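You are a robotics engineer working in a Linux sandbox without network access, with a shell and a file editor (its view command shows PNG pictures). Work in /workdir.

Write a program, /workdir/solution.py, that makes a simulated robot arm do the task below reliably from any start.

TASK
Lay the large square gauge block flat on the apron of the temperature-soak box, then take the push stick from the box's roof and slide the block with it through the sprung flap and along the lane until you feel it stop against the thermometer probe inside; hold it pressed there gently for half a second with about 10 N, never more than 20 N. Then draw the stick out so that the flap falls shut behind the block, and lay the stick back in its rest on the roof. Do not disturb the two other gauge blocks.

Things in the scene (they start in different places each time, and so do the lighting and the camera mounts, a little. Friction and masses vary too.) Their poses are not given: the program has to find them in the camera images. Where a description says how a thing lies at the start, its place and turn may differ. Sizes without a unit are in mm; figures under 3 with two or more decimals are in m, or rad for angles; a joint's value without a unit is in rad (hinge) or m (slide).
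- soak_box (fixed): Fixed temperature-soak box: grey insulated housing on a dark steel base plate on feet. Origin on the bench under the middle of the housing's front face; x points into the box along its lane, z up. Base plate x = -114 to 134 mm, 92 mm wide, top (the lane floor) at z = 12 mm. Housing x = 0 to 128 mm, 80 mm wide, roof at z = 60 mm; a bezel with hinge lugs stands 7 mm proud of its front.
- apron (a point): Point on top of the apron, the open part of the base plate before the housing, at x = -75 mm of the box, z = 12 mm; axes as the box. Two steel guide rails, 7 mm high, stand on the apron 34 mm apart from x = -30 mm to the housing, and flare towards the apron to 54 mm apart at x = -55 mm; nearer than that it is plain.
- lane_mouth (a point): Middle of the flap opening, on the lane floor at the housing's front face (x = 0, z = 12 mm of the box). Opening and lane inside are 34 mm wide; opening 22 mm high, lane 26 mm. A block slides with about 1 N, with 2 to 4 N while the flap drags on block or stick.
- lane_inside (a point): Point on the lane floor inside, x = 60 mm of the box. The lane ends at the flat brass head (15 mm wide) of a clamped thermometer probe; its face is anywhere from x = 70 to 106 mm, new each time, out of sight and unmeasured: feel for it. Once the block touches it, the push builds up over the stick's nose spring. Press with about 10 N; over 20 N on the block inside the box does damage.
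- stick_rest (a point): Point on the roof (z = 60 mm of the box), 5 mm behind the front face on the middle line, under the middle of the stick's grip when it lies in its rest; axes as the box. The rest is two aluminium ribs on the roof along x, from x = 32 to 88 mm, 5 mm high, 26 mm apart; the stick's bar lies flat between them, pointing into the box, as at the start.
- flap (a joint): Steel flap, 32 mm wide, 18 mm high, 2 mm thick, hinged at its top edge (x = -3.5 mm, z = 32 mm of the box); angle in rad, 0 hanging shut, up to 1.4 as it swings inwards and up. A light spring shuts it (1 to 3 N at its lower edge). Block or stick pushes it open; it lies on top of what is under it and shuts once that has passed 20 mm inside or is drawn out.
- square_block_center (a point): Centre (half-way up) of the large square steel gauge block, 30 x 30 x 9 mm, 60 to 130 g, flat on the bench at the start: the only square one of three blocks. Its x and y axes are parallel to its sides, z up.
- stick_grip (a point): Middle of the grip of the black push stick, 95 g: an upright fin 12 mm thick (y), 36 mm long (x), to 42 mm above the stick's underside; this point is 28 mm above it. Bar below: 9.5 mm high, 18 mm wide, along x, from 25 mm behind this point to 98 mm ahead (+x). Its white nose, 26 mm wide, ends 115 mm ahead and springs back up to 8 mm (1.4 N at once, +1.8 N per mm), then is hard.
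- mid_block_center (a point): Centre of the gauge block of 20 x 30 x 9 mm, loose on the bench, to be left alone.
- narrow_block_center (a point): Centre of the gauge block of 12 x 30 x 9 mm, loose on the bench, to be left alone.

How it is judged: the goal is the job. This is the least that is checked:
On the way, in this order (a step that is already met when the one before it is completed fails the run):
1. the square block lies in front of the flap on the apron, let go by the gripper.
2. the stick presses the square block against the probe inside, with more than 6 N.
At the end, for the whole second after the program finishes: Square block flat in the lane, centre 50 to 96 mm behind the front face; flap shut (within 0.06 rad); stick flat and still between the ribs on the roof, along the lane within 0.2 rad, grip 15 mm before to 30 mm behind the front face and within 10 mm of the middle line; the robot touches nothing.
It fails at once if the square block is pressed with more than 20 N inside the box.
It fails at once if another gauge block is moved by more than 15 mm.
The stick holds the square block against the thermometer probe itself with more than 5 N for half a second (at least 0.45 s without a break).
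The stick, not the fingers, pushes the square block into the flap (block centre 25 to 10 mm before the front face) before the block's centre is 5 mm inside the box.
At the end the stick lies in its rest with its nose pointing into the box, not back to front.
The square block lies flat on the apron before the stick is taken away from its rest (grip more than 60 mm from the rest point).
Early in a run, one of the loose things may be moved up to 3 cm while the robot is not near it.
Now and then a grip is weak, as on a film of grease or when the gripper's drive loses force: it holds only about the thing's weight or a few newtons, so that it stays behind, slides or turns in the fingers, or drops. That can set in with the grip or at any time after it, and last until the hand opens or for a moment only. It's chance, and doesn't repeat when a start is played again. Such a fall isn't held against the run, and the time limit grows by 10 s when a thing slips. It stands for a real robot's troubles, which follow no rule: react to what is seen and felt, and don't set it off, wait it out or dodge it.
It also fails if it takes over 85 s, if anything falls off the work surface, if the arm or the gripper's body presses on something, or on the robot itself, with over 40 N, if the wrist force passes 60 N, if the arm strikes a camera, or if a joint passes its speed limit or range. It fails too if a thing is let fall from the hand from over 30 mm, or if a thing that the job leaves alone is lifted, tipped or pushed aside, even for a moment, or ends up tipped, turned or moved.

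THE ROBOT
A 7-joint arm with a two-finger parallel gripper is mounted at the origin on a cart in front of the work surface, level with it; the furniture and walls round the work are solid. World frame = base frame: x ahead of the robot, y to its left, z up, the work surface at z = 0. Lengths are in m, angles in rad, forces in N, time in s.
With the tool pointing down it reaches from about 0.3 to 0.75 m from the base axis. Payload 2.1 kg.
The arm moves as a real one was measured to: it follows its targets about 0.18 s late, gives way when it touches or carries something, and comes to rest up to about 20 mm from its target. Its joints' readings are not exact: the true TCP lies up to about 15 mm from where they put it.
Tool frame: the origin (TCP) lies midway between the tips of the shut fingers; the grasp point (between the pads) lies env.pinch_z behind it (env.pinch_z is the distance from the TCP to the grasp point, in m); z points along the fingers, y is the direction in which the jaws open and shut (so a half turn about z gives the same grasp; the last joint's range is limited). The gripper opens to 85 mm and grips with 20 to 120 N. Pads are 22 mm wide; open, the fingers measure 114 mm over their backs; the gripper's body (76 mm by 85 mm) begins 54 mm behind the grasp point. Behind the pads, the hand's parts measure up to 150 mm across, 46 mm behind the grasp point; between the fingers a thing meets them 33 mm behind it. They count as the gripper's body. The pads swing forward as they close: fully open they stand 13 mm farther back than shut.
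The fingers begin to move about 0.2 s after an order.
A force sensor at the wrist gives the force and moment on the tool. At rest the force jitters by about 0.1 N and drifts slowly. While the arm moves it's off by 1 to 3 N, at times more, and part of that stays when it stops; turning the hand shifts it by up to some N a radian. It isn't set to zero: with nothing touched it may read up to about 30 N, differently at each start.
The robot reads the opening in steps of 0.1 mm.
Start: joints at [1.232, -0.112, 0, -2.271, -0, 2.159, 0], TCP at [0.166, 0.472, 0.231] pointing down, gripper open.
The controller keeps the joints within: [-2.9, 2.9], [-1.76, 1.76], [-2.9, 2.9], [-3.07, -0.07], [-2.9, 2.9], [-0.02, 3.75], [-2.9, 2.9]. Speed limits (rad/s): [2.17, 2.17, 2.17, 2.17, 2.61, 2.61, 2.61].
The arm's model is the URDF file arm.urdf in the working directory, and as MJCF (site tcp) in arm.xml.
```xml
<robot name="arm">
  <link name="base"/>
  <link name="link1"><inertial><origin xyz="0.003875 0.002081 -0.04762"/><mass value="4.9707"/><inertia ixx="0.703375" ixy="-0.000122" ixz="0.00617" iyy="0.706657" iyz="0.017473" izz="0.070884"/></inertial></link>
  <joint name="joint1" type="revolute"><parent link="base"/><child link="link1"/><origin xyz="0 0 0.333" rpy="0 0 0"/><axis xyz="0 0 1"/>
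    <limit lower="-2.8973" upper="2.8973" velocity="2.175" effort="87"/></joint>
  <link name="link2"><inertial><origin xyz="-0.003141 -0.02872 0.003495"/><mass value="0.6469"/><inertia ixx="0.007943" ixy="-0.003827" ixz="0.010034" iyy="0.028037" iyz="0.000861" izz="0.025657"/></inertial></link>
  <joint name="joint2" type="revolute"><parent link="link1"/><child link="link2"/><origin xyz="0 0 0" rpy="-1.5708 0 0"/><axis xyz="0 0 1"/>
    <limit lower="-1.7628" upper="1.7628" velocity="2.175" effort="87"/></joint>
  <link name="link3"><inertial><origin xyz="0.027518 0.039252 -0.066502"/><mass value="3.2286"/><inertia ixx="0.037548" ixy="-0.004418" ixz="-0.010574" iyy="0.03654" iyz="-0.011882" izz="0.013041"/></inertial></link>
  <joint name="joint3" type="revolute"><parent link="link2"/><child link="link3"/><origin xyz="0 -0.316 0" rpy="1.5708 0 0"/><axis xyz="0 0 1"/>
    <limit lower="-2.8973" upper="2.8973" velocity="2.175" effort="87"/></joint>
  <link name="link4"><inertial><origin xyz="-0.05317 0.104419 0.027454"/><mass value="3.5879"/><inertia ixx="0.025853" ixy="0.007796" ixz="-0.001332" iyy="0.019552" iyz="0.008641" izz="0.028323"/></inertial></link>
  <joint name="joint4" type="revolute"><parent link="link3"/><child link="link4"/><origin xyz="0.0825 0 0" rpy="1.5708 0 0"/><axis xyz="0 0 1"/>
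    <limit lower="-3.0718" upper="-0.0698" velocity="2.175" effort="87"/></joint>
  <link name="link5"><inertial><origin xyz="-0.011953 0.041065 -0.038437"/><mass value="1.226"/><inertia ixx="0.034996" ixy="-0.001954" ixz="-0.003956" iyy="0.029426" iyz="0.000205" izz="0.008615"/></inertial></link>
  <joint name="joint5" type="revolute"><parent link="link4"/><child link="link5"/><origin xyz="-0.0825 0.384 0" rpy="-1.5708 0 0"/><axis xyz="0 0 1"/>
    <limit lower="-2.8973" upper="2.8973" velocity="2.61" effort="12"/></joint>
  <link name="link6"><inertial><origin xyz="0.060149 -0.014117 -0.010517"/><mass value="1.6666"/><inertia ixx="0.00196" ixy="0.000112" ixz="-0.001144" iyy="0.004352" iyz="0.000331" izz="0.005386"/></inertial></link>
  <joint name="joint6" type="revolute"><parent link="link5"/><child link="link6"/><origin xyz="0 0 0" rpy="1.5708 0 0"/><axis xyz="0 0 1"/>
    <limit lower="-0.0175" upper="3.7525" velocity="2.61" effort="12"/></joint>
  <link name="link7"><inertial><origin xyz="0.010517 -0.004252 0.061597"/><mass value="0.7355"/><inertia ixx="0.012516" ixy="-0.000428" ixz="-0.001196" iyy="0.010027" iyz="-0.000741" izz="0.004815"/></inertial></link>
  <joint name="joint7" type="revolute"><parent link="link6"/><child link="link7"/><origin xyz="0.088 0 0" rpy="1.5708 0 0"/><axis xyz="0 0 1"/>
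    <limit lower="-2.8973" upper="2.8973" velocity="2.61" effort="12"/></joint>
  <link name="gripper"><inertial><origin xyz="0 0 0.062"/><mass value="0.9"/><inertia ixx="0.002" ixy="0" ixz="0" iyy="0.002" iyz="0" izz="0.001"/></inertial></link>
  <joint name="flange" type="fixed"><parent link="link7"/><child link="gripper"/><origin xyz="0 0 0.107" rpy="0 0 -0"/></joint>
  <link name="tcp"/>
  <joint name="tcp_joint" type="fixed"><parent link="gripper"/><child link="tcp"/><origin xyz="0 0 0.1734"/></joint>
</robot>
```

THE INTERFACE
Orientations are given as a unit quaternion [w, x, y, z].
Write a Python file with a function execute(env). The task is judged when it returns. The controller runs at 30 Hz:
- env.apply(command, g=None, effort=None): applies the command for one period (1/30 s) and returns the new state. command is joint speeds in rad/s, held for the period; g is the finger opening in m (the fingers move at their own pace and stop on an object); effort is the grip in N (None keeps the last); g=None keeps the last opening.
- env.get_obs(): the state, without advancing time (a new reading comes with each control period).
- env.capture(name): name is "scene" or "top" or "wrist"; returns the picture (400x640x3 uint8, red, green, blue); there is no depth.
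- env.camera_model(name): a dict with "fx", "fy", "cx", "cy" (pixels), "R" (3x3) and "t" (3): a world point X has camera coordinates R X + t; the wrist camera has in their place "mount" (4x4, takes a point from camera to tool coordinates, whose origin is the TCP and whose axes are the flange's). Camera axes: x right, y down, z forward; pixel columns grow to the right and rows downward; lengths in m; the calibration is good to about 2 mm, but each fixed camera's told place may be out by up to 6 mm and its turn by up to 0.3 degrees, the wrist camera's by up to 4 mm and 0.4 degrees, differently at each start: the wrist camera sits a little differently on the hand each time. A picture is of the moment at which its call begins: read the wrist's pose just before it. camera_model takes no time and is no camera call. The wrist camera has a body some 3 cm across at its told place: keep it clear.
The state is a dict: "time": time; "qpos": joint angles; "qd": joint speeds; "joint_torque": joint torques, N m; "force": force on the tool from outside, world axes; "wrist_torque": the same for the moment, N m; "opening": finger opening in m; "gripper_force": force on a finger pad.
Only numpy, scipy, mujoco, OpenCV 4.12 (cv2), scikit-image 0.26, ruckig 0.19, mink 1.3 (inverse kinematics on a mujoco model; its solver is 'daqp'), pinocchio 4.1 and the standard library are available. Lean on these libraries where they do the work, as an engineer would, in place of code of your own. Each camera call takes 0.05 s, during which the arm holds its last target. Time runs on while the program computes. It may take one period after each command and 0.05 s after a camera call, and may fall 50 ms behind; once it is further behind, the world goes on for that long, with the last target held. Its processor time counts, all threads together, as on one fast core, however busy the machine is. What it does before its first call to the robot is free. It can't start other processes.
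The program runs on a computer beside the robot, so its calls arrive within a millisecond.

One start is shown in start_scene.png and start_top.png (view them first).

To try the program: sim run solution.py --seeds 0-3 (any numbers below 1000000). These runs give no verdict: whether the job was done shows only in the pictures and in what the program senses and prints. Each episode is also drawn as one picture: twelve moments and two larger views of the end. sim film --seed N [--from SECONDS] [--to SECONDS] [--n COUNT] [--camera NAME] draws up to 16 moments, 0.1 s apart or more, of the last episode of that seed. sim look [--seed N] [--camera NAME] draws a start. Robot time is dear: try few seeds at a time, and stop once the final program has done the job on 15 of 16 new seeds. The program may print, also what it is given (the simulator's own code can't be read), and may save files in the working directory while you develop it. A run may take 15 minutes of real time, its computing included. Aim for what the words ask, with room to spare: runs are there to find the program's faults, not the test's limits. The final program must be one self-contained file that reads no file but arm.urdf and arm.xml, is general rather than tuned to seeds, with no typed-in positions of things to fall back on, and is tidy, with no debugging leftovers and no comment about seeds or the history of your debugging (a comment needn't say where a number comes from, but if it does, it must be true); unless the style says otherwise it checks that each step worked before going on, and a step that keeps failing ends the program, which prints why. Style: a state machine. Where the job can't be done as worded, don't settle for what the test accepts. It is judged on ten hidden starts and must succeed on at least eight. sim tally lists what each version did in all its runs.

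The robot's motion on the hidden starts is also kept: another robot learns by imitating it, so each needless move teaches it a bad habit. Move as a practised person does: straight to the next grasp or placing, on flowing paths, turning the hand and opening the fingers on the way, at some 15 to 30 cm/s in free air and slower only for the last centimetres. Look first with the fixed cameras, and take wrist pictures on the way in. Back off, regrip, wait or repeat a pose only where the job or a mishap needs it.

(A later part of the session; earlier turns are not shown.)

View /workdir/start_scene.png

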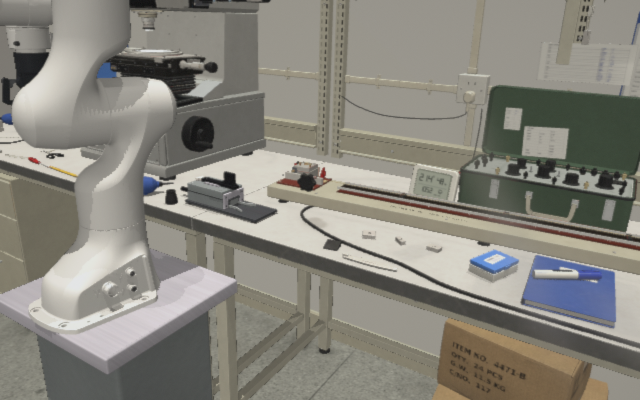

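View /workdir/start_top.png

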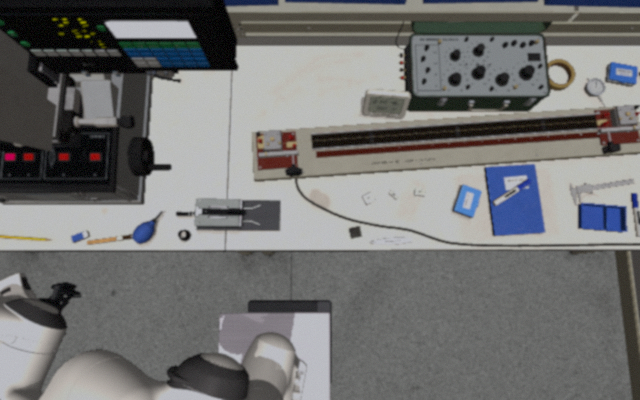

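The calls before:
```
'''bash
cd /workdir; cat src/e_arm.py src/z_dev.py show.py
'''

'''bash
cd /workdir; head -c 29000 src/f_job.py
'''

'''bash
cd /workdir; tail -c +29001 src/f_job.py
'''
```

```text
# ---------------------------------------------------------------- motion

# The hand is steered by a pose [x, y, z, yaw, pitch, roll] of its "upright" frame: origin at the
# TCP, z from the fingertips to the wrist, x towards the side on which the wrist camera sits.
UPRIGHT = np.diag([-1.0, 1.0, -1.0, 1.0])


def tool_frame(pose):
    return frame(pose[:3], *pose[3:]) @ UPRIGHT


class Stroke:
    """A straight move that eases in and out. Strokes add up, so overlapping ones make a flowing path."""

    def __init__(self, delta, start, duration, ramp_in, ramp_out):
        self.delta, self.start, self.end = delta, start, start + duration
        self.ramp_in, self.ramp_out = ramp_in, ramp_out
        self.rate = 1 / (duration - (ramp_in + ramp_out) / 2)

    def at(self, t):
        def run_up(s, ramp):
            u = min(max(s / ramp, 0), 1)
            return ramp * (u ** 3 - u ** 4 / 2) + max(s - ramp, 0)

        t = min(t, self.end)
        return self.delta * self.rate * (run_up(t - self.start, self.ramp_in)
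                                         - run_up(t - self.end + self.ramp_out, self.ramp_out))


class Arm:
    """Makes the arm follow a sum of strokes closely, in spite of its lag, softness and friction."""
    # The arm's response, fitted to recorded moves: joint and Cartesian springs and dampers,
    # joint friction, a steady torque error, and the delay of its targets.
    SPRING = np.array([51, 46, 54, 38, 30, 46, 15.0]), np.repeat([316, 18.7], 3)
    DAMPER = np.array([5.5, 8.0, 8.0, 7.0, 3.1, 3.9, 1.45]), np.repeat([27.5, 2.5], 3)
    FRICTION = np.array([0.67, 1.42, 0.55, 1.2, 0.86, 1.0, 0.67])
    PULL = np.array([0.42, 1.03, 0.07, -0.65, 0.33, 0.23, 0.06])
    DELAY = 0.072
    TOP_SPEED = np.array([2.17] * 4 + [2.61] * 3) * 0.9
    TURN_SPEED = 1.1
    GAIN, RATE_GAIN, INTEGRAL_GAIN, CREEP = 0.5, 0.05, 1.6, 1.1

    def __init__(self, env, scene):
        self.env, self.scene, self.kin = env, scene, Kinematics()
        self.ik = mink.Configuration(self.kin.model)
        self.reach = mink.FrameTask("tcp", "site", position_cost=1.0, orientation_cost=0.5)
        self.elbow = mink.PostureTask(self.kin.model, cost=[0, 0, 0.1, 0, 0, 0, 0])
        self.elbow.set_target(np.zeros(7))
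        self.limits = [mink.ConfigurationLimit(self.kin.model, min_distance_from_limits=0.08)]
        self.obs = env.get_obs()
        self.target = np.array(self.obs["qpos"])
        self.ik.update(self.target)
        T = self.kin(self.target)[0] @ UPRIGHT
        self.base = np.r_[T[:3, 3], angles(T)]
        self.base[3] %= 2 * np.pi
        self.strokes = []
        self.reading_error = np.zeros((2, 7))
        self.integral = np.zeros(7)
        self.forces = [np.array(self.obs["force"])]
        self.load = np.zeros(3)
        self.opening, self.effort = None, None

    @property
    def now(self):
        return self.obs["time"]

    @property
    def q(self):
        return np.array(self.obs["qpos"])

    @property
    def goal(self):
        return self.base + sum(stroke.delta for stroke in self.strokes)

    @property
    def time_left(self):
        return max([0.0] + [stroke.end - self.now for stroke in self.strokes])

    def plan(self, t):
        return self.base + sum(stroke.at(t) for stroke in self.strokes)

    def force(self, periods=3):
        return np.mean(self.forces[-periods:], axis=0)

    def go(self, pose, speed, ramp=0.45, blend=0.0):
        """Add a stroke to pose; it sets in blend seconds before the planned strokes end."""
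        delta = np.asarray(pose) - self.goal
        travel = max(norm(delta[:3]) / speed, norm(delta[3:]) / self.TURN_SPEED)
        self.add(delta, max(travel, ramp) + ramp, ramp, max(0.0, self.time_left - blend))

    def add(self, delta, duration, ramp=None, wait=0.0):
        ramp = ramp or duration / 2
        self.strokes.append(Stroke(np.asarray(delta, float), self.now + self.DELAY + wait, duration, ramp, ramp))

    def steer(self, pose):
        """Bend the planned path, from now on, so that it ends at pose."""
        delta = np.asarray(pose) - self.goal
        size = max(norm(delta[:3]), 0.15 * norm(delta[3:]))
        self.add(delta, max(0.3 + 2.5 * np.sqrt(size), 1.5 * norm(delta[3:]) / self.TURN_SPEED, min(0.6 * self.time_left, 0.8)))

    def halt(self, within=0.2):
        """Drop the plan and come smoothly to rest."""
        t = self.now + self.DELAY
        place, velocity = self.plan(t), (self.plan(t + 0.01) - self.plan(t - 0.01)) / 0.02
        lead = 0.3
        brake = Stroke(velocity * (lead + within / 2), t - lead - 0.005, lead + within + 0.005, 0.01, within)
        self.base, self.strokes = place - brake.at(t), [brake]

    def give_way(self, shift):
        """Drop the plan and settle where the hand really is, plus a shift."""
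        self.halt(0.08)
        place = self.kin(self.q + self.reading_error[1])[0][:3, 3]
        self.add(np.r_[place + shift - self.goal[:3], 0, 0, 0], 0.2)

    def grip(self, opening, effort=None):
        self.opening, self.effort = opening, effort

    def tick(self, pause=0.0):
        """One control period. pause: how long the target will stand still afterwards."""
        self.obs = self.env.get_obs()
        now, q, qd = self.now, self.q, np.array(self.obs["qd"])
        for stroke in [stroke for stroke in self.strokes if stroke.end < now - 0.1]:
            self.base = self.base + stroke.delta
            self.strokes.remove(stroke)
        self.reading_error[0] += 0.25 * (self.scene.joints - self.reading_error[0])
        self.reading_error[1] += 0.25 * (self.reading_error[0] - self.reading_error[1])

        def joints_at(t):
            self.reach.set_target(mink.SE3.from_matrix(tool_frame(self.plan(t))))
            for _ in range(2):
                speed = mink.solve_ik(self.ik, [self.reach, self.elbow], 1.0, "daqp", 1e-8, limits=self.limits)
                self.ik.integrate_inplace(speed, 1.0)
            return self.ik.q - self.reading_error[1]

        ahead, h = now + DT + self.DELAY + pause / 2, 0.06
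        wanted, before, then, after = (joints_at(t) for t in (now, ahead - h - DT / 2, ahead - DT / 2, ahead + h - DT / 2))
        speed, acceleration = (after - before) / (2 * h), (after - 2 * then + before) / h ** 2
        wanted_speed = (joints_at(now + 0.02) - wanted) / 0.02
        J = self.kin(q)[1]
        spring, damper = (np.diag(joint) + J.T * cartesian @ J for joint, cartesian in (self.SPRING, self.DAMPER))
        error = wanted - q
        rub = self.FRICTION * np.tanh(speed / 0.015 + self.CREEP * np.tanh(error / 0.0025))
        self.integral = np.clip(self.integral + self.INTEGRAL_GAIN * DT * np.clip(error, -0.004, 0.004), -0.008, 0.008)
        torque = self.kin.inertia() @ acceleration + damper @ speed + rub - self.PULL + J[:3].T @ self.load
        target = (then + speed * DT / 2 + np.linalg.solve(spring, torque)
                  + self.GAIN * error + self.RATE_GAIN * (wanted_speed - qd) + self.integral)
        command = np.clip((target - self.target) / DT, -self.TOP_SPEED, self.TOP_SPEED)
        self.target = self.target + command * DT
        self.obs = self.env.apply(command, self.opening, self.effort)
        self.forces = self.forces[-30:] + [np.array(self.obs["force"])]
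        self.debug = (wanted, q, now)  #DBG




# ======== dev harness
import pickle, time, traceback
np.set_printoptions(precision=3, suppress=True, linewidth=170)
class Rec:
    def __init__(s, env): s.e = env; s.log = []; s.pics = []; s.job = None; s.pinch_z = env.pinch_z; s.inject = None
    def get_obs(s): return s.e.get_obs()
    def camera_model(s, n): return s.e.camera_model(n)
    def capture(s, n):
        o = s.e.get_obs(); im = s.e.capture(n); sc = s.job.scene
        s.pics.append(dict(n=n, o=o, im=im, fits=[], joints=sc.joints.copy(), pose=dict(sc.pose), cov=sc.cov.copy(), in_hand=set(sc.in_hand))); return im
    def apply(s, v, g=None, e=None):
        if s.e.get_obs()['time'] > 70: raise RuntimeError('too long')
        if s.inject: g, e = s.inject(s, g, e)
        o = s.e.apply(v, g, e); j = s.job
        s.log.append((v, o, getattr(j.arm, 'debug', None), j.scene.joints.copy(), j.scene.pose['box'])); return o
_fit = Scene.fit
def execute(env):
    r = Rec(env)
    def fit(self, shot, name, *a, **k):
        self.debug = None; ok = _fit(self, shot, name, *a, **k)
        if self.debug: r.pics[-1]['fits'].append(self.debug)
        if VERBOSE or not ok: print('     fit %.2f %s %s' % (r.pics[-1]['o']['time'], name, ok), self.debug and ('%.2f' % self.debug[-1], len(self.debug[1])))
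        return ok
    Scene.fit = fit
    job = Job(r); r.job = job; r.inject = globals().get('INJECT')
    try: job.run()
    except Exception: traceback.print_exc(file=__import__('sys').stdout)
    cams = {n: env.camera_model(n) for n in ('top', 'scene', 'wrist')}
    fn = 'd/run_%d.pkl' % int(abs(cams['top']['t'][0] * 1e7)); print('LOG', fn)
    pickle.dump((cams, r.log, r.pics), open(fn, 'wb'))
import sys
from lib import plot
from twr import *
def load(s): return pickle.load(open(f'd/r{s}.pkl','rb'))
def traces(s,t0=0,t1=99,fn='m2.png'):
    c,l,p=load(s); l=[x for x in l if x[2] and t0<x[1]['time']<t1]; k=Kinematics(); t=[x[1]['time'] for x in l]; B=l[-1][4]
    E=[];R=[];P=[];V=[]
    for v,o,(w,q,_),j,b in l:
        Tw,Tq=k(w)[0],k(q)[0]; E.append((Tq-Tw)[:3,3]@B[:3,:3]*1e3); R.append(Rotation.from_matrix(Tq[:3,:3]@Tw[:3,:3].T).as_rotvec()@B[:3,:3]*1e3); P.append((inv(b)@k(q+j)[0])[:3,3]*1e3); V.append(norm((k(q)[1]@o['qd'])[:3]))
    F=np.array([x[1]['force'] for x in l])@B[:3,:3]
    plot([('tcp in box',t,P),('speed',t,V),('err',t,E),('roterr',t,R),('F',t,F-F[0]),('M',t,np.array([x[1]['wrist_torque'] for x in l])@B[:3,:3]),('open,gf',t,[(x[1]['opening']*1e3,x[1]['gripper_force']) for x in l]),('cmd',t,[x[0] for x in l])],fn,h=180)
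def pics(s,t0=0,t1=99,fn='m.png',x0=160,x1=560,S=1.2):
    c,l,p=load(s); out=[]
    for x in p:
        if x['n']=='wrist' and t0<x['o']['time']<t1:
            im=draw(Shot(x['im'],x['o']),x['fits'],S)[:int(340*S),int(x0*S):int(x1*S)].copy(); cv2.putText(im,'%.2f'%x['o']['time'],(5,20),0,.7,(0,255,255),2); out.append(im)
    out=out[:20]; out+=[out[0]*0]*(-len(out)%4); cv2.imwrite(fn,np.vstack([np.hstack(out[i:i+4]) for i in range(0,len(out),4)]))
if __name__=='__main__':
    a=[float(x) for x in sys.argv[2:]]; traces(sys.argv[1],*a); pics(sys.argv[1],*a)
```

```text
# ---------------------------------------------------------------- the job

class Mishap(Exception):
    """A step went wrong. Without a state to go to, the step's usual recovery follows."""

    def __init__(self, why, state=None):
        super().__init__(why)
        self.state = state


Grasp = namedtuple("Grasp", "heading lean shift opening")

# Outline of a finger and its link pins: along the pad, outwards from its face, up from its tip.
FINGER = np.array([[x * half, out, up] for x in (-1, 0, 1)
                   for half, out, up in ((11, 0, 0), (11, 8, 0), (8, 14, 8), (19.5, 1, 39), (19.5, 14, 39), (14, 32, 45))]) * MM
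CLUTTER_HEIGHT = 55 * MM


class Job:
    """Each state is a method that returns the next state or raises Mishap."""
    RECOVERY = {"survey": "survey",
                "fly_to_block": "search_block", "grasp_block": "search_block", "search_block": "search_block",
                "place_block": "place_block", "leave_block": "search_block",
                "take_stick": "find_stick", "grip_stick": "find_stick", "find_stick": "find_stick",
                "line_up": "recheck_hold", "push": "recheck_hold", "press": "recheck_hold",
                "back_off": "recheck_hold", "draw_out": "recheck_hold", "lay_back": "recheck_hold",
                "recheck_hold": "set_down", "set_down": "find_stick", "leave_stick": "find_stick"}
    TRIES = 4

    OPENING, TIGHT_OPENING = 45 * MM, 38 * MM
    BLOCK_EFFORT, STICK_EFFORT = 50, 80
    TIP_CLEARANCE, CARRY_HEIGHT, HOVER_HEIGHT = 2.8 * MM, 40 * MM, 118 * MM
    STICK_GRASP = frame([2 * MM, 0, -15.7 * MM])
    SLIDE_HEIGHT, OVER_ROOF = FLOOR + 2.2 * MM, ROOF + 15 * MM
    REST_NOSE, OUT_NOSE = REST_X + NOSE_X, -24 * MM
    PRESS, NOSE_SPRING, PRESS_TIME = 10.0, 1.8 / MM, 0.6

    def __init__(self, env):
        self.env = env
        self.labels = Labels()
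        self.scene = Scene(env.camera_model("wrist"))
        self.arm = Arm(env, self.scene)
        self.idle_force, self.bump_limit = self.arm.force(), None
        self.last_q, self.travel = self.arm.q, np.zeros(2)
        self.bench, self.candidates, self.box_seen_at = None, [], None
        # The square block: sightings of its label, deviation of its height, and how to grip it.
        self.sightings, self.block_doubt = 0, 0.3 * MM
        self.grasp, self.wanted_room, self.others = None, 7 * MM, {}
        # The stick: its frame in the hand, what the pictures' measure of that is off by, its dot's pixel.
        self.hold, self.hold_bias, self.dot = None, np.eye(4), None
        self.slips, self.stick_fell = 0, False
        # The push: x of the block's rear face at first and now, force reading with no load, sliding drag.
        self.block_start = self.block_rear = APRON_X - BLOCK_SIDE / 2
        self.zero, self.drags, self.pressed = np.zeros(3), [], False

    def run(self):
        state, failures = "survey", Counter()
        while state != "done":
            print(f"{self.env.get_obs()['time']:5.1f} s  {state}")
            self.bump_limit = 12.0
            try:
                state = getattr(self, state)()
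            except Mishap as mishap:
                print(f"         {mishap}")
                self.arm.halt()
                self.arm.load, self.bump_limit = np.zeros(3), None
                failures[state] += 1
                if failures[state] >= self.TRIES:
                    self.follow()
                    print(f"Stopped: {state} failed {self.TRIES} times; the last time, {mishap}.")
                    return
                state = mishap.state or self.RECOVERY[state]
        print("Done: the block is in the box and the stick is back in its rest.")

    # ---- moving and feeling

    def tick(self, pause=0.0):
        """One control period, with a watch for unexpected contact."""
        arm = self.arm
        arm.tick(pause)
        extra = np.median(arm.forces[-3:], axis=0) - self.idle_force
        if self.bump_limit is not None and norm(extra) > self.bump_limit:
            arm.give_way(5 * MM * extra / norm(extra))
            self.bump_limit = None
            self.follow()
            self.idle_force = arm.force()
            raise Mishap(f"the hand met something with {norm(extra):.0f} N")
        if self.bump_limit is not None:
            self.idle_force = self.idle_force + np.clip(0.15 * extra, -0.3, 0.3)

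    def follow(self, until=0.0, look=None, period=0.3, stop=None):
        """Run the plan to `until` seconds before its end, taking pictures for look; True if stop() ends it."""
        arm, due = self.arm, self.arm.now
        while arm.time_left > until:
            shooting = look is not None and arm.now >= due
            self.tick(0.05 if shooting else 0.0)
            if stop is not None and stop():
                return True
            if shooting:
                due = arm.now + period
                look(self.shoot())
        return False

    def wait(self, seconds, stop=None):
        end = self.arm.now + seconds
        while self.arm.now < end:
            self.tick()
            if stop is not None and stop():
                return True
        return False

    def here(self):
        return self.scene.tool(self.arm.q) @ UPRIGHT

    def pose_of(self, upright):
        pose = np.r_[upright[:3, 3], angles(upright)]
        pose[3] = self.arm.goal[3] + wrap(pose[3] - self.arm.goal[3])
        return pose

    def rise_to(self, z, speed=0.16, ramp=0.35):
        goal = self.arm.goal
        self.arm.go(np.r_[goal[:2], max(z, goal[2]), goal[3:]], speed, ramp)

    def in_box(self, name):
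        return inv(self.scene.pose["box"]) @ self.scene.world(name, self.arm.q)

    def grip_is_firm(self):
        return self.arm.obs["gripper_force"] > 0.5 * self.arm.effort

    def close_on(self, width, effort):
        """Shut the fingers and check that they hold something of this width firmly."""
        arm, widths = self.arm, []
        arm.grip(0.0, effort)

        def settled():
            widths.append(arm.obs["opening"])
            return len(widths) > 7 and widths[-3] - widths[-1] < 0.3 * MM and widths[-1] < widths[0] - 2 * MM

        limit, self.bump_limit = self.bump_limit, None
        self.wait(1.5, settled)
        self.bump_limit = limit
        if abs(arm.obs["opening"] - width) > 3.5 * MM:
            raise Mishap(f"the fingers closed to {arm.obs['opening'] / MM:.0f} mm, not {width / MM:.0f} mm")
        if not self.grip_is_firm():
            raise Mishap("the grip has no force")

    def let_go(self, name):
        """Open the fingers; what they held stays where it is."""
        arm, scene = self.arm, self.scene
        if name in scene.in_hand:
            scene.put(name, scene.world(name, arm.q), np.zeros(6))
        enough = min(arm.obs["opening"] + 6 * MM, self.OPENING - 3 * MM)
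        arm.grip(self.OPENING)
        limit, self.bump_limit = self.bump_limit, None
        opened = self.wait(1.2, lambda: arm.obs["opening"] > enough)
        self.bump_limit, self.idle_force = limit, arm.force(2)
        if not opened:
            raise Mishap("the fingers did not open")

    def touch_down(self, pose, check=None):
        """End a plan that leads to just above pose by sinking until the load is carried.

        Returns how far above pose that happened.
        """
        arm = self.arm
        free = arm.force(12)[2]

        def carried(force):
            if check is not None:
                check()
            return arm.force(2)[2] - free > force

        if not self.follow(0.25, stop=lambda: carried(5.0)):
            arm.go(pose - [0, 0, 5 * MM, 0, 0, 0], 0.018, 0.2, 0.25)
            free = arm.force(8)[2]
            self.follow(stop=lambda: carried(2.5))
        arm.give_way(np.zeros(3))
        print("   touch", (self.here()[2, 3] - pose[2]) / MM)  #DBG
        return self.here()[2, 3] - pose[2]

    # ---- looking

    def shoot(self):
        obs = self.env.get_obs()
        q = np.array(obs["qpos"])
        self.scene.loosen("joints", np.hypot(0.0005, 0.002 * (q - self.last_q)))
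        self.last_q, self.travel = q, (self.scene.kin(q)[1] @ obs["qd"])[:2]
        return Shot(self.env.capture("wrist"), obs)

    def see_box(self, shot):
        steps = None
        if self.box_seen_at is None:
            steps = lattice((0.024, 0.002), (0.024, 0.002), None, None, None, (0.09, 0.03))
        elif self.arm.now - self.box_seen_at > 2:
            steps = lattice((0.007, 0.0007), (0.007, 0.0007), None, None, None, None)
        seen = self.scene.fit(shot, "box", steps)
        if seen:
            self.box_seen_at = self.arm.now
        return seen

    def block_top(self, point):
        """Height of the top of a block lying at this place: on the bench or on the box's plate."""
        x, y, _ = carry(inv(self.scene.pose["box"]), point)
        return BLOCK_HEIGHT + FLOOR * (PLATE[0, 0] < x < 0 and abs(y) < PLATE[1, 1])

    def expect_block(self, xy, yaw):
        self.scene.put("block", frame([*xy, self.block_top([*xy, 0])], yaw), np.zeros(6))
        self.sightings = 0

    def see_block(self, shot, radius):
        """Read the labels round the square block's expected place; True if it is among them."""
        scene = self.scene
        camera, expected = scene.camera(shot.q), scene.pose["block"][:3, 3]
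        found = self.labels.read(shot, camera, expected, radius, self.travel)
        print("   labels %.1f" % self.arm.now, *["%s %.2f %.2f %.0f,%.0f |" % (f[2], f[0], f[1], *(f[3] - scene.pose["block"])[:2, 3] / MM) for f in found])  #DBG
        squares = []
        for match, lead, name, T in found:
            distance = norm(T[:3, 3] - expected)
            if name == "30" and lead > 0.02 and (match > 0.92 or distance < 0.045):
                squares.append((match + lead, T))
            elif name != "30" and (distance > 0.012 or not self.sightings):
                self.others[name] = T
        if not squares:
            return False
        T = max(squares, key=lambda entry: entry[0])[1]
        pixel, yaw = camera.project(T[:3, 3]), angles(T)[0]
        if not self.sightings or norm(T[:3, 3] - expected) > 4 * MM + 2 * self.block_doubt:
            centre = camera.lift(pixel, self.block_top(T[:3, 3]))
            scene.put("block", frame(centre, yaw), [0.01, 0.01, self.block_doubt, 0, 0, 0])
            self.others = {name: other for name, other in self.others.items() if norm(other[:2, 3] - centre[:2]) > 0.012}
            self.sightings = 0
        scene.sight(shot, "block", np.zeros((1, 3)), pixel, 0.4 + 6 * norm(self.travel))
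        earlier = angles(scene.pose["block"])[0]
        scene.pose["block"] = frame(scene.pose["block"][:3, 3], earlier + 0.6 * wrap(yaw - earlier, np.pi / 2))
        self.sightings += 1
        return True

    def stick_dot(self, shot, reach):
        camera = self.scene.camera(shot.q)
        dot = carry(self.scene.world("stick", shot.q), STICK_DOT)
        scale = camera.K[0, 0] / (camera.P[2] @ [*dot, 1])
        pixel = camera.project(dot)
        return shot.dot(pixel, 2.2 * MM * scale, reach * scale) if in_picture(pixel, -reach * scale / 2) else None

    def see_stick(self, shot, steps=None):
        """Refine the pose of the lying stick by its outline and its dot."""
        if not self.scene.fit(shot, "stick", steps):
            return False
        dot = self.stick_dot(shot, 4 * MM)
        if dot is not None:
            self.scene.sight(shot, "stick", STICK_DOT[None], dot, 0.7)
        return True

    def measure_hold(self, shot):
        """The stick's frame in the hand as a picture shows it, and its dot's pixel; None if it is not made out."""
        dot = self.stick_dot(shot, 24 * MM)
        if dot is None:
            return None
        trial = self.scene.fork()
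        trial.put("stick", self.hold, [5 * MM, 0.3 * MM, 4 * MM, 0.003, 0.12, 0.003], in_hand=True)
        trial.sight(shot, "stick", STICK_DOT[None], dot, 0.3)
        return (trial.pose["stick"], dot) if trial.fit(shot, "stick", reaches=(8, 4, 3)) else None

    def adopt_hold(self, shot):
        """Take over the stick's frame in the hand from a picture; False if it is not made out."""
        measured = self.measure_hold(shot)
        if measured is None:
            return False
        held = UPRIGHT @ measured[0] @ self.hold_bias
        self.set_hold(held)
        self.dot = measured[1]
        print("   hold", held[:3, 3] / MM, angles(held), self.dot)  #DBG
        return True

    # ---- the block's grasp

    def plan_grasp(self, turn_cost):
        """Choose the grip on the square block that keeps the hand clear of everything round it.

        Plain grips are preferred: upright, centred, wide open and near the present heading.
        """
        T = self.scene.pose["block"]
        headings = self.grasp.heading + wrap(angles(T)[0] - self.grasp.heading, np.pi / 2) + np.arange(-2, 3) * np.pi / 2
        headings = headings[abs(headings - np.arctan2(T[1, 3], T[0, 3]) - np.pi) < 2.6]
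        # The hand may lean only a little towards the camera's side, which will face the housing.
        heading, lean, shift, opening = (axis.ravel() for axis in np.meshgrid(
            headings, [-0.3, -0.15, 0, 0.15], [-4 * MM, 0, 4 * MM], [self.OPENING, self.TIGHT_OPENING]))
        finger = FINGER + np.multiply.outer(opening / 2, [[0, 1, 0]])
        points = np.concatenate([finger, finger * [1, -1, 1]], axis=1) + np.multiply.outer(shift, [[1, 0, 0]])
        points = points @ Rotation.from_euler("ZY", np.c_[heading, lean]).as_matrix().transpose(0, 2, 1)
        points += [*T[:2, 3], self.TIP_CLEARANCE]
        low = np.tile(FINGER[:, 2] < BLOCK_HEIGHT, 2)
        room = self.bench.room(points[..., :2])
        room = np.minimum(room[:, low, 0].min(1), np.where(points[..., 2] < CLUTTER_HEIGHT, room[..., 1], 1).min(1))
        cost = np.clip(self.wanted_room - room, 0, 0.025)
        for name, other in self.others.items():
            outside = abs(carry(inv(other), points[:, low])[..., :2]) - [BLOCK_SIDE / 2, BLOCK_WIDTH[name] / 2]
            gap = (norm(np.maximum(outside, 0), axis=2) + np.minimum(outside.max(2), 0)).min(1)
            cost += 2 * np.maximum(5 * MM - gap, 0)
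        cost += (turn_cost * abs(heading - self.grasp.heading) + 12 * MM * abs(lean) + 0.3 * abs(shift)
                 + 1.5 * MM * (opening < self.OPENING) + 3 * MM * abs(lean - self.grasp.lean))
        k = cost.argmin()
        self.grasp = Grasp(heading[k], lean[k], shift[k], opening[k])
        self.debug = room[k], cost[k]  #DBG

    def block_grasp(self, height):
        """Hand pose for the chosen grip, with the fingertips this high above the block's underside."""
        (heading, lean, shift, _), T = self.grasp, self.scene.pose["block"]
        xy = T[:2, 3] + shift * np.array([np.cos(heading), np.sin(heading)])
        return np.r_[xy, T[2, 3] - BLOCK_HEIGHT + height + 9 * MM * abs(lean), heading, lean, 0]

    def block_is_placed(self):
        T = self.in_box("block")
        print("   block in box", T[:3, 3] / MM, wrap(angles(T)[0], np.pi / 2))  #DBG
        placed = abs(T[0, 3] - APRON_X) < 9 * MM and abs(T[1, 3]) < 6 * MM and abs(wrap(angles(T)[0], np.pi / 2)) < 0.15
        if placed:
            self.block_start = self.block_rear = T[0, 3] - BLOCK_SIDE / 2
        return placed

    # ---- the stick in the hand

    def set_hold(self, held):
        """held: the stick's frame in the upright hand frame. The pads keep it in the hand's middle plane."""
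        self.hold = UPRIGHT @ frame(held[:3, 3] * [1, 0, 1], pitch=angles(held)[1])
        self.scene.put("stick", self.hold, np.zeros(6), in_hand=True)

    def stick_pose(self, nose_x, height):
        """Hand pose that puts the held stick level along the lane, with its underside at this height."""
        stick = self.scene.pose["box"] @ frame([nose_x - NOSE_X, 0, height + GRIP_HEIGHT])
        return self.pose_of(stick @ inv(self.hold) @ UPRIGHT)

    def nose(self):
        """The underside of the stick's tip, in the box's frame, were its spring slack."""
        return carry(self.in_box("stick"), [NOSE_X, 0, -GRIP_HEIGHT])

    def nose_is_inside(self):
        x, y, z = self.nose()
        return x > self.OUT_NOSE + 8 * MM and abs(y) < 15 * MM and z < FLOOR + 20 * MM

    def nose_is_in_lane(self):
        x, y, z = self.nose()
        behind_block = PLATE[0, 0] + 2 * MM < x < self.block_rear + 5 * MM and abs(y) < 7 * MM and abs(z - FLOOR) < 6 * MM
        return self.nose_is_inside() or (behind_block and abs(angles(self.in_box("stick"))[0]) < 0.12)

    def still_held(self):
        if self.arm.obs["opening"] < FIN_WIDTH - 5 * MM:
            self.stick_fell = True
            raise Mishap("the stick slipped out of the fingers", "find_stick")

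    def feel_stick(self):
        self.still_held()
        if not self.grip_is_firm():
            raise Mishap("the grip on the stick gave way")

    def dot_is_hidden(self):
        return self.nose_is_inside() and self.nose()[0] > 16 * MM

    def watch_stick(self, shot):
        """The stick's dot stays at one pixel as long as the stick does not move in the fingers."""
        if self.dot_is_hidden():
            return
        dot = shot.dot(self.dot, 6.3, 8)
        if dot is None or (abs(dot - self.dot) > [1.4, 3.0]).any():
            print("   dot", dot, self.dot)  #DBG
            raise Mishap("the stick moved in the fingers")

    def carry_stick(self, nose_x, height):
        """Plan the stick's way up, along the lane's line and down to a nose place and height."""
        arm, nose = self.arm, self.nose()
        goal = self.stick_pose(nose_x, height)
        if norm(nose[:2] - [nose_x, 0]) < 8 * MM:
            arm.go(goal, 0.08, 0.3)
            return
        clear = self.OVER_ROOF if max(nose[0], nose_x) > self.OUT_NOSE + 6 * MM else FLOOR + 25 * MM
        over = self.stick_pose(nose_x, clear)
        rise, sink = abs(over[2] - arm.goal[2]), clear - height
        ramp = 0.22 if rise < 0.02 else 0.38
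        arm.go(np.r_[arm.goal[:2], over[2], arm.goal[3], over[4:]], 0.15, ramp, 0.25)
        arm.go(over, 0.21, 0.4, 0.25 if rise < 0.02 else 0.3)
        if sink > 0.03:
            arm.go(goal, 0.13, 0.42, 0.55)
        else:
            arm.go(goal, 0.05, 0.28, 0.25)

    def lane_force(self, periods=3):
        """Force on the stick in the box's axes, with the reading's offset taken off."""
        return (self.arm.force(periods) - self.zero) @ self.scene.pose["box"][:3, :3]

    def slide_step(self, brace):
        """Lean into the push by up to brace N, and yield to floor and rails. Returns the resistance."""
        arm, axes = self.arm, self.scene.pose["box"][:3, :3]
        self.feel_stick()
        force, nose_x = self.lane_force(), self.nose()[0]
        arm.load = 0.95 * np.clip(-force[0], 0, brace) * axes[:, 0]
        excess = np.array([0, force[1] - np.clip(force[1], -3, 3), max(force[2] - 2, 0)])
        if excess.any():
            arm.add(np.r_[axes @ np.clip(excess, -3, 3) * 0.06 * MM, 0, 0, 0], 0.15)
        self.block_rear = max(self.block_rear, nose_x)
        if 18 * MM < nose_x < PROBE_X[0] - BLOCK_SIDE - 3 * MM:
            self.drags.append(-self.lane_force(1)[0])
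        return -force[0]

    def go_on(self):
        """The state that carries on with the stick in hand."""
        if self.pressed:
            return "draw_out" if self.nose_is_inside() else "lay_back"
        return "push" if self.nose_is_in_lane() else "line_up"

    # ---- states: the block

    def survey(self):
        """Find the box and the square block with the fixed cameras, and the wrist camera's mount by the fingers."""
        env, scene = self.env, self.scene
        from_above, from_aside = np.mean([env.capture("top") for _ in range(2)], axis=0), env.capture("scene")
        if not scene.fit(self.shoot(), "hand", lattice((0.007, 0.0007), (0.007, 0.0007), (0.006, 0.002), None, None, None)):
            raise Mishap("the fingers were not found in the wrist picture")
        self.bench = BenchMap(from_above, Camera(env.camera_model("top")), BLOCK_HEIGHT)
        box, quality = find_box(self.bench)
        self.candidates = find_blocks(self.bench, from_aside, Camera(env.camera_model("scene")))
        if quality < 0.4 or not self.candidates:
            raise Mishap("the box or the blocks were not found from above")
        scene.put("box", box, [0.007, 0.007, 0, 0, 0, 0.05])
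        self.arm.obs = env.get_obs()
        return "fly_to_block"

    def fly_to_block(self):
        """Swing towards the likeliest block, passing over the box and measuring it on the way."""
        arm, scene = self.arm, self.scene
        self.expect_block(*self.candidates.pop(0)[1:])
        self.grasp = Grasp(angles(scene.pose["box"])[0] % (2 * np.pi) + 1.0, 0, 0, self.OPENING)
        self.plan_grasp(2 * MM)
        hover = self.block_grasp(self.HOVER_HEIGHT)
        over_box = carry(scene.pose["box"], [0, 0.02, 0.17])
        arm.go(np.r_[over_box, (arm.goal[3] + hover[3]) / 2, 0, 0], 0.29, 0.6)
        arm.go(hover, 0.27, 0.6, 0.6)
        arm.grip(self.OPENING)

        def distance():
            return norm(self.here()[:2, 3] - over_box[:2])

        def look(shot):
            scene.put("stick", scene.pose["box"] @ frame([REST_X, 0, ROOF + GRIP_HEIGHT]), np.zeros(6))
            self.see_box(shot)

        self.follow(stop=lambda: distance() < 0.09)
        self.follow(0.8, look, 0.25, stop=lambda: distance() > 0.11)
        self.follow(0.6)
        return "grasp_block"

    def grasp_block(self):
        """Come down on the square block, steering by its label, and grip it."""
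        arm, scene = self.arm, self.scene
        height = CLUTTER_HEIGHT

        def look(shot):
            if self.see_block(shot, 0.08 if self.sightings else 0.12):
                self.plan_grasp(4 * MM)
                arm.steer(self.block_grasp(height))

        def last_look(shot):
            if self.see_block(shot, 0.03):
                yaw = self.grasp.heading
                self.grasp = self.grasp._replace(heading=yaw + wrap(angles(scene.pose["block"])[0] - yaw, np.pi / 2))
                arm.steer(self.block_grasp(height))

        def lined_up():
            left = arm.goal - arm.plan(arm.now + 0.35)
            return self.sightings >= 2 and norm(left[:2]) < 2 * MM and norm(left[3:]) < 0.05 and left[2] > -3 * MM

        self.plan_grasp(2 * MM)
        arm.go(self.block_grasp(height), 0.11, 0.45, 0.45)
        self.follow(0, look, 0.2, lined_up)
        if self.sightings == 1:
            look(self.shoot())
            self.follow(stop=lined_up)
        if self.sightings < 2:
            raise Mishap("the square block is not where it was expected")
        arm.grip(self.grasp.opening)
        height = self.TIP_CLEARANCE - tip_setback(BLOCK_SIDE)
        arm.go(self.block_grasp(height + 10 * MM), 0.1, 0.4, np.inf)
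        arm.go(self.block_grasp(height), 0.035, 0.3, 0.35)
        self.follow(0.85)
        self.follow(0.55, last_look, 1.0)
        free = arm.force(8)[2]
        if self.follow(0.05, stop=lambda: arm.force(2)[2] - free > 5):
            arm.give_way(1.5 * MM * UP)
            self.follow()
            if self.here()[2, 3] > self.block_grasp(height)[2] + 4 * MM:
                self.wanted_room += 6 * MM
                raise Mishap("the fingers landed on something beside the square block")
        print("   room", np.array(self.debug), np.array(self.grasp))  #DBG
        self.close_on(BLOCK_SIDE, self.BLOCK_EFFORT)
        offset = (inv(self.here()) @ scene.pose["block"])[:3, 3]
        lean = angles(self.here())[1]
        print("   offset", offset / MM, arm.obs["opening"])  #DBG
        scene.put("block", UPRIGHT @ frame(offset * [1, 0, 1], pitch=-lean), np.zeros(6), in_hand=True)
        return "place_block"

    def place_block(self):
        """Carry the block low, come in along the lane and set it on the apron."""
        arm, scene = self.arm, self.scene

        def over_lane(x, height):
            block = scene.pose["box"] @ frame([x, 0, height + BLOCK_HEIGHT])
            return self.pose_of(block @ inv(scene.pose["block"]) @ UPRIGHT)

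        def check():
            if arm.obs["opening"] < BLOCK_SIDE - 6 * MM:
                self.block_doubt = 3 * MM
                raise Mishap("the square block slipped out of the fingers", "search_block")

        def look(shot):
            if self.see_box(shot):
                arm.steer(over_lane(APRON_X, FLOOR + 4 * MM))

        height = self.CARRY_HEIGHT - self.TIP_CLEARANCE
        far = norm(arm.goal[:2] - over_lane(APRON_X, 0)[:2]) > 0.13
        hemmed_in = far and self.bench.room(arm.goal[None, None, :2])[0, 0, 1] < 45 * MM
        self.rise_to(CLUTTER_HEIGHT + 4 * MM if hemmed_in else self.CARRY_HEIGHT, 0.13, 0.3)
        if far:
            arm.go(over_lane(APRON_X - 0.09, height), 0.24, 0.45, 0.33)
        arm.go(over_lane(APRON_X, height - 8 * MM), 0.19, 0.45, 0.45 if far else 0.25)
        arm.go(over_lane(APRON_X, FLOOR + 4 * MM), 0.05, 0.3, 0.33)
        arrival = arm.now + arm.time_left
        self.follow(1.05, stop=check)
        self.follow(0, look, 0.25, lambda: check() or arm.now > arrival - 0.4)
        if self.box_seen_at is None:
            raise Mishap("the box was not found in the wrist pictures")
        self.touch_down(over_lane(APRON_X, FLOOR), check)
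        self.let_go("block")
        return "leave_block"

    def leave_block(self):
        """Rise from the block and check on the way that it lies well."""
        scene = self.scene
        self.expect_block(scene.pose["block"][:2, 3], angles(scene.pose["block"])[0])
        self.rise_to(ROOF + GRIP_HEIGHT + self.STICK_GRASP[2, 3] + 10 * MM, 0.18, 0.38)
        for pause in (0.27, 0.2):
            self.wait(pause)
            shot = self.shoot()
            self.see_box(shot)
            if self.see_block(shot, 0.03):
                break
        if not (self.sightings and self.block_is_placed()):
            raise Mishap("the square block does not lie well on the apron")
        return "take_stick"

    def search_block(self):
        """Look for the square block from higher up: where it was last, then at the other likely places."""
        arm, scene = self.arm, self.scene
        self.let_go("block")
        spots = [scene.pose["block"][:2, 3]] + [xy for _, xy, _ in self.candidates[:4]]
        heading = arm.goal[3]
        self.grasp = Grasp(heading, 0, 0, self.OPENING)
        for xy in spots:
            self.expect_block(xy, heading)
            self.rise_to(0.07)
            arm.go(np.r_[xy - 0.03 * np.array([np.cos(heading), np.sin(heading)]), 0.125, heading, 0, 0], 0.22, 0.45, 0.35)
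            self.follow()
            if self.see_block(self.shoot(), 0.16):
                return "take_stick" if self.block_is_placed() else "grasp_block"
        self.expect_block(spots[0] + 0.03 * np.array([np.sin(heading), -np.cos(heading)]), heading)
        raise Mishap("the square block was not found")

    # ---- states: the stick

    def stick_grasp(self, above=0.0):
        return self.pose_of(self.scene.pose["stick"] @ self.STICK_GRASP @ frame([0, 0, above]))

    def take_stick(self):
        """Move on to the stick in its rest, measuring it on the way."""
        arm, scene = self.arm, self.scene
        scene.put("stick", scene.pose["box"] @ frame([REST_X, 0, ROOF + GRIP_HEIGHT]), [0.006, 0.003, 0, 0, 0, 0.04])
        arm.go(self.stick_grasp(10 * MM), 0.15, 0.45, 0.45)
        arm.go(self.stick_grasp(), 0.04, 0.3, 0.35)
        arrival, seen = arm.now + arm.time_left, False

        def look(shot):
            nonlocal seen
            self.see_box(shot)
            steps = None if seen else lattice((0.008, 0.001), (0.005, 0.0007), None, None, None, (0.06, 0.02))
            if self.see_stick(shot, steps):
                seen = True
                arm.steer(self.stick_grasp())

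        self.follow(0.85)
        self.follow(0, look, 0.25, lambda: arm.now > arrival - 0.2)
        if not seen:
            raise Mishap("the stick was not seen in its rest")
        self.follow(0.2)
        return "grip_stick"

    def grip_stick(self):
        """Shut the fingers on the fin, and note how the stick then sits in the hand and in the picture."""
        arm, scene = self.arm, self.scene
        self.zero = arm.force(8)
        self.close_on(FIN_WIDTH, self.STICK_EFFORT)
        self.set_hold(inv(self.here()) @ scene.pose["stick"])
        self.slips, self.stick_fell = 0, False
        shot = self.shoot()
        self.dot = scene.camera(shot.q).project(carry(scene.world("stick", shot.q), STICK_DOT))
        if not self.dot_is_hidden():
            measured = self.measure_hold(shot)
            print("   held", (UPRIGHT @ self.hold)[:3, 3] / MM, angles(UPRIGHT @ self.hold), self.dot, measured and measured[1])  #DBG
            if measured is None or norm(measured[1] - self.dot) > 9:
                raise Mishap("the stick does not sit in the fingers as expected")
            self.hold_bias, self.dot
```

```text
= inv(measured[0]) @ self.hold, measured[1]
        return self.go_on()

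    def line_up(self):
        """Bring the stick down on the apron behind the block."""
        self.bump_limit = 6.0
        self.carry_stick(self.block_start - 10 * MM, self.SLIDE_HEIGHT)
        try:
            self.follow(0.15, self.watch_stick, 0.25, self.feel_stick)
        except Mishap:
            if abs(self.nose()[2] - FLOOR - BLOCK_HEIGHT) < 5 * MM:
                self.block_start -= 6 * MM
            raise
        return "push"

    def push(self):
        """Slide the block through the flap, up to just short of where the probe can be."""
        arm = self.arm
        self.bump_limit = None
        if arm.time_left == 0:
            arm.go(self.stick_pose(self.nose()[0], self.SLIDE_HEIGHT), 0.05, 0.25)
        end = PROBE_X[0] - BLOCK_SIDE - 6 * MM

        def jammed():
            return self.slide_step(3.0) > 9.0

        if self.nose()[0] < end - 5 * MM:
            arm.go(self.stick_pose(end, self.SLIDE_HEIGHT), 0.06, 0.35, 0.15)
            arrival = arm.now + arm.time_left
            if self.follow(0, self.watch_stick, 0.35, lambda: jammed() or arm.now > arrival - 0.25):
                if arm.now <= arrival - 0.25:
                    raise Mishap("the block jammed", "back_off")
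        return "press"

    def press(self):
        """Feel for the probe, then hold the block against it.

        One rule does both: aim as far ahead as the nose spring must still give to reach the force.
        """
        arm, lane = self.arm, self.scene.pose["box"][:3, 0]
        self.bump_limit = None
        held, deadline = 0.0, arm.now + 8
        while held < self.PRESS_TIME:
            resistance = self.slide_step(14.0)
            force = resistance - (np.clip(np.median(self.drags), 0.5, 4.5) if self.drags else 1.5)
            nose_x = self.nose()[0]
            give = min(2.2 * (self.PRESS - force), self.PRESS) / self.NOSE_SPRING
            ahead = (self.stick_pose(nose_x + give, self.SLIDE_HEIGHT) - arm.goal)[:3] @ lane
            arm.add(np.r_[lane * np.clip(0.3 * ahead, -1.5 * MM, 1 * MM), 0, 0, 0], 0.15)
            self.tick()
            held = held + DT if abs(force - self.PRESS) < 1.5 else 0.0
            if force > 7 and nose_x < PROBE_X[0] - BLOCK_SIDE - 1 * MM:
                raise Mishap("the block jammed short of the probe", "back_off")
            fingers_near_box = carry(inv(self.scene.pose["box"]), self.here()[:3, 3])[0] > HOUSING[0, 0] - 15 * MM
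            if nose_x > PROBE_X[1] - BLOCK_SIDE + 13 * MM or fingers_near_box or arm.now > deadline:
                raise Mishap("the push does not build up; the stick must be sliding in the fingers", "set_down")
        print(f"         pressed with {force:.1f} N, probe at about x = {(nose_x - force / self.NOSE_SPRING + BLOCK_SIDE) / MM:.0f} mm")
        print("   drag", np.median(self.drags), len(self.drags), self.lane_force())  #DBG
        self.pressed = True
        return "draw_out"

    def back_off(self):
        """Ease the push, so that a cocked block can settle."""
        self.bump_limit = None
        self.arm.give_way(np.zeros(3))
        self.arm.go(self.stick_pose(self.nose()[0] - 15 * MM, self.SLIDE_HEIGHT), 0.08, 0.3, np.inf)
        self.follow(stop=self.feel_stick)
        self.drags = []
        return "push"

    def draw_out(self):
        """Draw the stick straight out of the lane, and see that it has come along."""
        arm = self.arm
        self.bump_limit = None

        def out():
            arm.load = 0.75 * arm.load
            self.feel_stick()
            if self.lane_force()[0] > 15:
                raise Mishap("the stick is caught in the lane")
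            return self.nose()[0] < 4 * MM

        arm.go(self.stick_pose(self.OUT_NOSE, self.SLIDE_HEIGHT + 1 * MM), 0.12, 0.4, np.inf)
        self.follow(stop=out)
        self.watch_stick(self.shoot())
        self.follow(0.25, stop=self.feel_stick)
        arm.load, self.idle_force = np.zeros(3), self.zero
        return "lay_back"

    def lay_back(self):
        """Lay the stick between the ribs on the roof."""
        self.bump_limit = 8.0
        self.carry_stick(self.REST_NOSE, ROOF + 4 * MM)
        self.follow(0.4, self.watch_stick, 0.25, self.feel_stick)
        self.bump_limit = None
        if self.touch_down(self.stick_pose(self.REST_NOSE, ROOF), self.still_held) > 3.5 * MM:
            self.rise_to(self.arm.goal[2] + 6 * MM, 0.05, 0.2)
            self.follow()
            self.see_box(self.shoot())
            raise Mishap("the stick came down on a rib")
        self.let_go("stick")
        return "leave_stick"

    def leave_stick(self):
        """Rise clear, and check that the stick lies between the ribs and that the apron is empty."""
        scene = self.scene
        self.rise_to(ROOF + 0.07)
        self.follow()
        scene.put("stick", scene.pose["box"] @ frame([REST_X, 0, ROOF + GRIP_HEIGHT]), [0.006, 0.004, 0, 0, 0, 0.05])
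        shot = self.shoot()
        self.see_box(shot)
        seen = self.see_stick(shot, lattice((0.012, 0.001), (0.008, 0.001), None, None, None, (0.09, 0.03)))
        tail, head = carry(self.in_box("stick"), [[0.027, 0, 0], [0.083, 0, 0]])
        print("   stick in box", seen, self.in_box("stick")[:3, 3] / MM, angles(self.in_box("stick")))  #DBG
        if not seen or max(abs(tail[1]), abs(head[1])) > 4.5 * MM or abs(tail[0] - 0.027 - REST_X) > 12 * MM:
            raise Mishap("the stick does not lie well in its rest")
        self.expect_block(carry(scene.pose["box"], [APRON_X + 0.015, 0, 0])[:2], 0.0)
        if self.see_block(shot, 0.04):
            self.pressed = False
            raise Mishap("the square block is still on the apron", "search_block")
        return "done"

    # ---- states: after the stick has slipped

    def recheck_hold(self):
        """Measure how the stick sits now. Go on after one small slip; otherwise take a new grip."""
        self.bump_limit = None
        self.follow(stop=self.still_held)
        before = self.hold
        seen = not self.dot_is_hidden() and self.adopt_hold(self.shoot())
        self.slips += norm(carry(self.hold, STICK_DOT) - carry(before, STICK_DOT)) > 1.5 * MM
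        off = self.STICK_GRASP @ UPRIGHT @ self.hold
        sits_well = abs(off[0, 3]) < 6 * MM and abs(off[2, 3]) < 6 * MM and abs(angles(off)[1]) < 0.16
        self.idle_force = self.arm.force()
        if self.grip_is_firm() and self.slips < 2 and (seen and sits_well or self.dot_is_hidden()):
            return self.go_on()
        return "set_down"

    def set_down(self):
        """Put the stick down at the nearest place where it lies safely, and let go of it."""
        arm, nose = self.arm, self.nose()
        self.bump_limit = 10.0
        self.idle_force = arm.force()
        to_rest = False
        if self.nose_is_inside():
            arm.give_way(np.zeros(3))
        else:
            to_rest = nose[0] > (0.0 if self.pressed else 0.04)
            nose_x = (self.REST_NOSE if to_rest else self.OUT_NOSE + 5 * MM if self.pressed
                      else nose[0] if self.nose_is_in_lane() else self.block_start - 5 * MM)
            height = ROOF if to_rest else FLOOR

            def look(shot):
                before = self.stick_pose(nose_x, height)
                if self.adopt_hold(shot):
                    arm.steer(arm.goal + self.stick_pose(nose_x, height) - before)

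            self.carry_stick(nose_x, height + 3 * MM)
            self.follow(0, look, 0.25, lambda: self.still_held() or abs(arm.goal - arm.plan(arm.now))[:3].max() < 8 * MM)
            self.bump_limit = None
            self.touch_down(self.stick_pose(nose_x, height), self.still_held)
        self.let_go("stick")
        return "leave_stick" if to_rest and self.pressed else "find_stick"

    def locate_stick(self, shot):
        """Find the lying stick by its dot or, if that is hidden in the box, along the lane."""
        scene = self.scene
        dot = self.stick_dot(shot, 0.09 if self.stick_fell else 0.04)
        if dot is not None:
            trial, guess = scene.pose["stick"], angles(scene.pose["stick"])[0]
            scene.put("stick", stick_through_dot(shot, scene.camera(shot.q), dot, guess),
                      [0.006, 0.006, 0.006, 0.08, 0.08, 0.04])
            if self.see_stick(shot):
                return True
            scene.pose["stick"] = trial
        last = scene.pose["stick"]
        scene.put("stick", scene.pose["box"] @ frame([-0.068, 0, FLOOR + GRIP_HEIGHT]), [0.03, 0.002, 0, 0, 0, 0.03])
        if self.see_stick(shot, lattice((0.042, 0.001), (0.006, 0.001), None, None, None, (0.06, 0.02))):
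            return True
        scene.put("stick", last, np.zeros(6))
        return False

    def find_stick(self):
        """Rise above the stick, find it, and come down on its fin again."""
        arm, scene = self.arm, self.scene
        self.let_go("stick")
        self.follow()
        last = self.in_box("stick")
        level = (ROOF if last[0, 3] > -0.025 else FLOOR) + GRIP_HEIGHT
        scene.put("stick", scene.pose["box"] @ frame([*last[:2, 3], level], angles(last)[0]), np.zeros(6))
        views = ([0, 0, 0.065], [0.02, 0, 0.12], [-0.03, 0.02, 0.13])[self.stick_fell:]
        for view in views:
            self.rise_to(level + 0.02)
            arm.go(self.pose_of(scene.pose["stick"] @ frame(view)), 0.18, 0.4, 0.3)
            self.follow()
            shot = self.shoot()
            self.see_box(shot)
            if self.locate_stick(shot):
                break
        else:
            self.stick_fell = True
            raise Mishap("the stick was not found")
        for above, speed in ((45 * MM, 0.15), (12 * MM, 0.1)):
            print("   found", self.in_box("stick")[:3, 3] / MM, angles(self.in_box("stick")))  #DBG
            arm.go(self.stick_grasp(above), speed, 0.35, np.inf)
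            self.follow(0.15)
            self.see_stick(self.shoot(), lattice((0.004, 0.001), (0.004, 0.001), None, None, None, (0.04, 0.02)))
        print("   found", self.in_box("stick")[:3, 3] / MM, angles(self.in_box("stick")))  #DBG
        arm.go(self.stick_grasp(), 0.04, 0.3, np.inf)
        free = arm.force(8)[2]
        if self.follow(0.05, stop=lambda: arm.force(2)[2] - free > 5):
            arm.give_way(1 * MM * UP)
        return "grip_stick"


def execute(env):
    Job(env).run()
```

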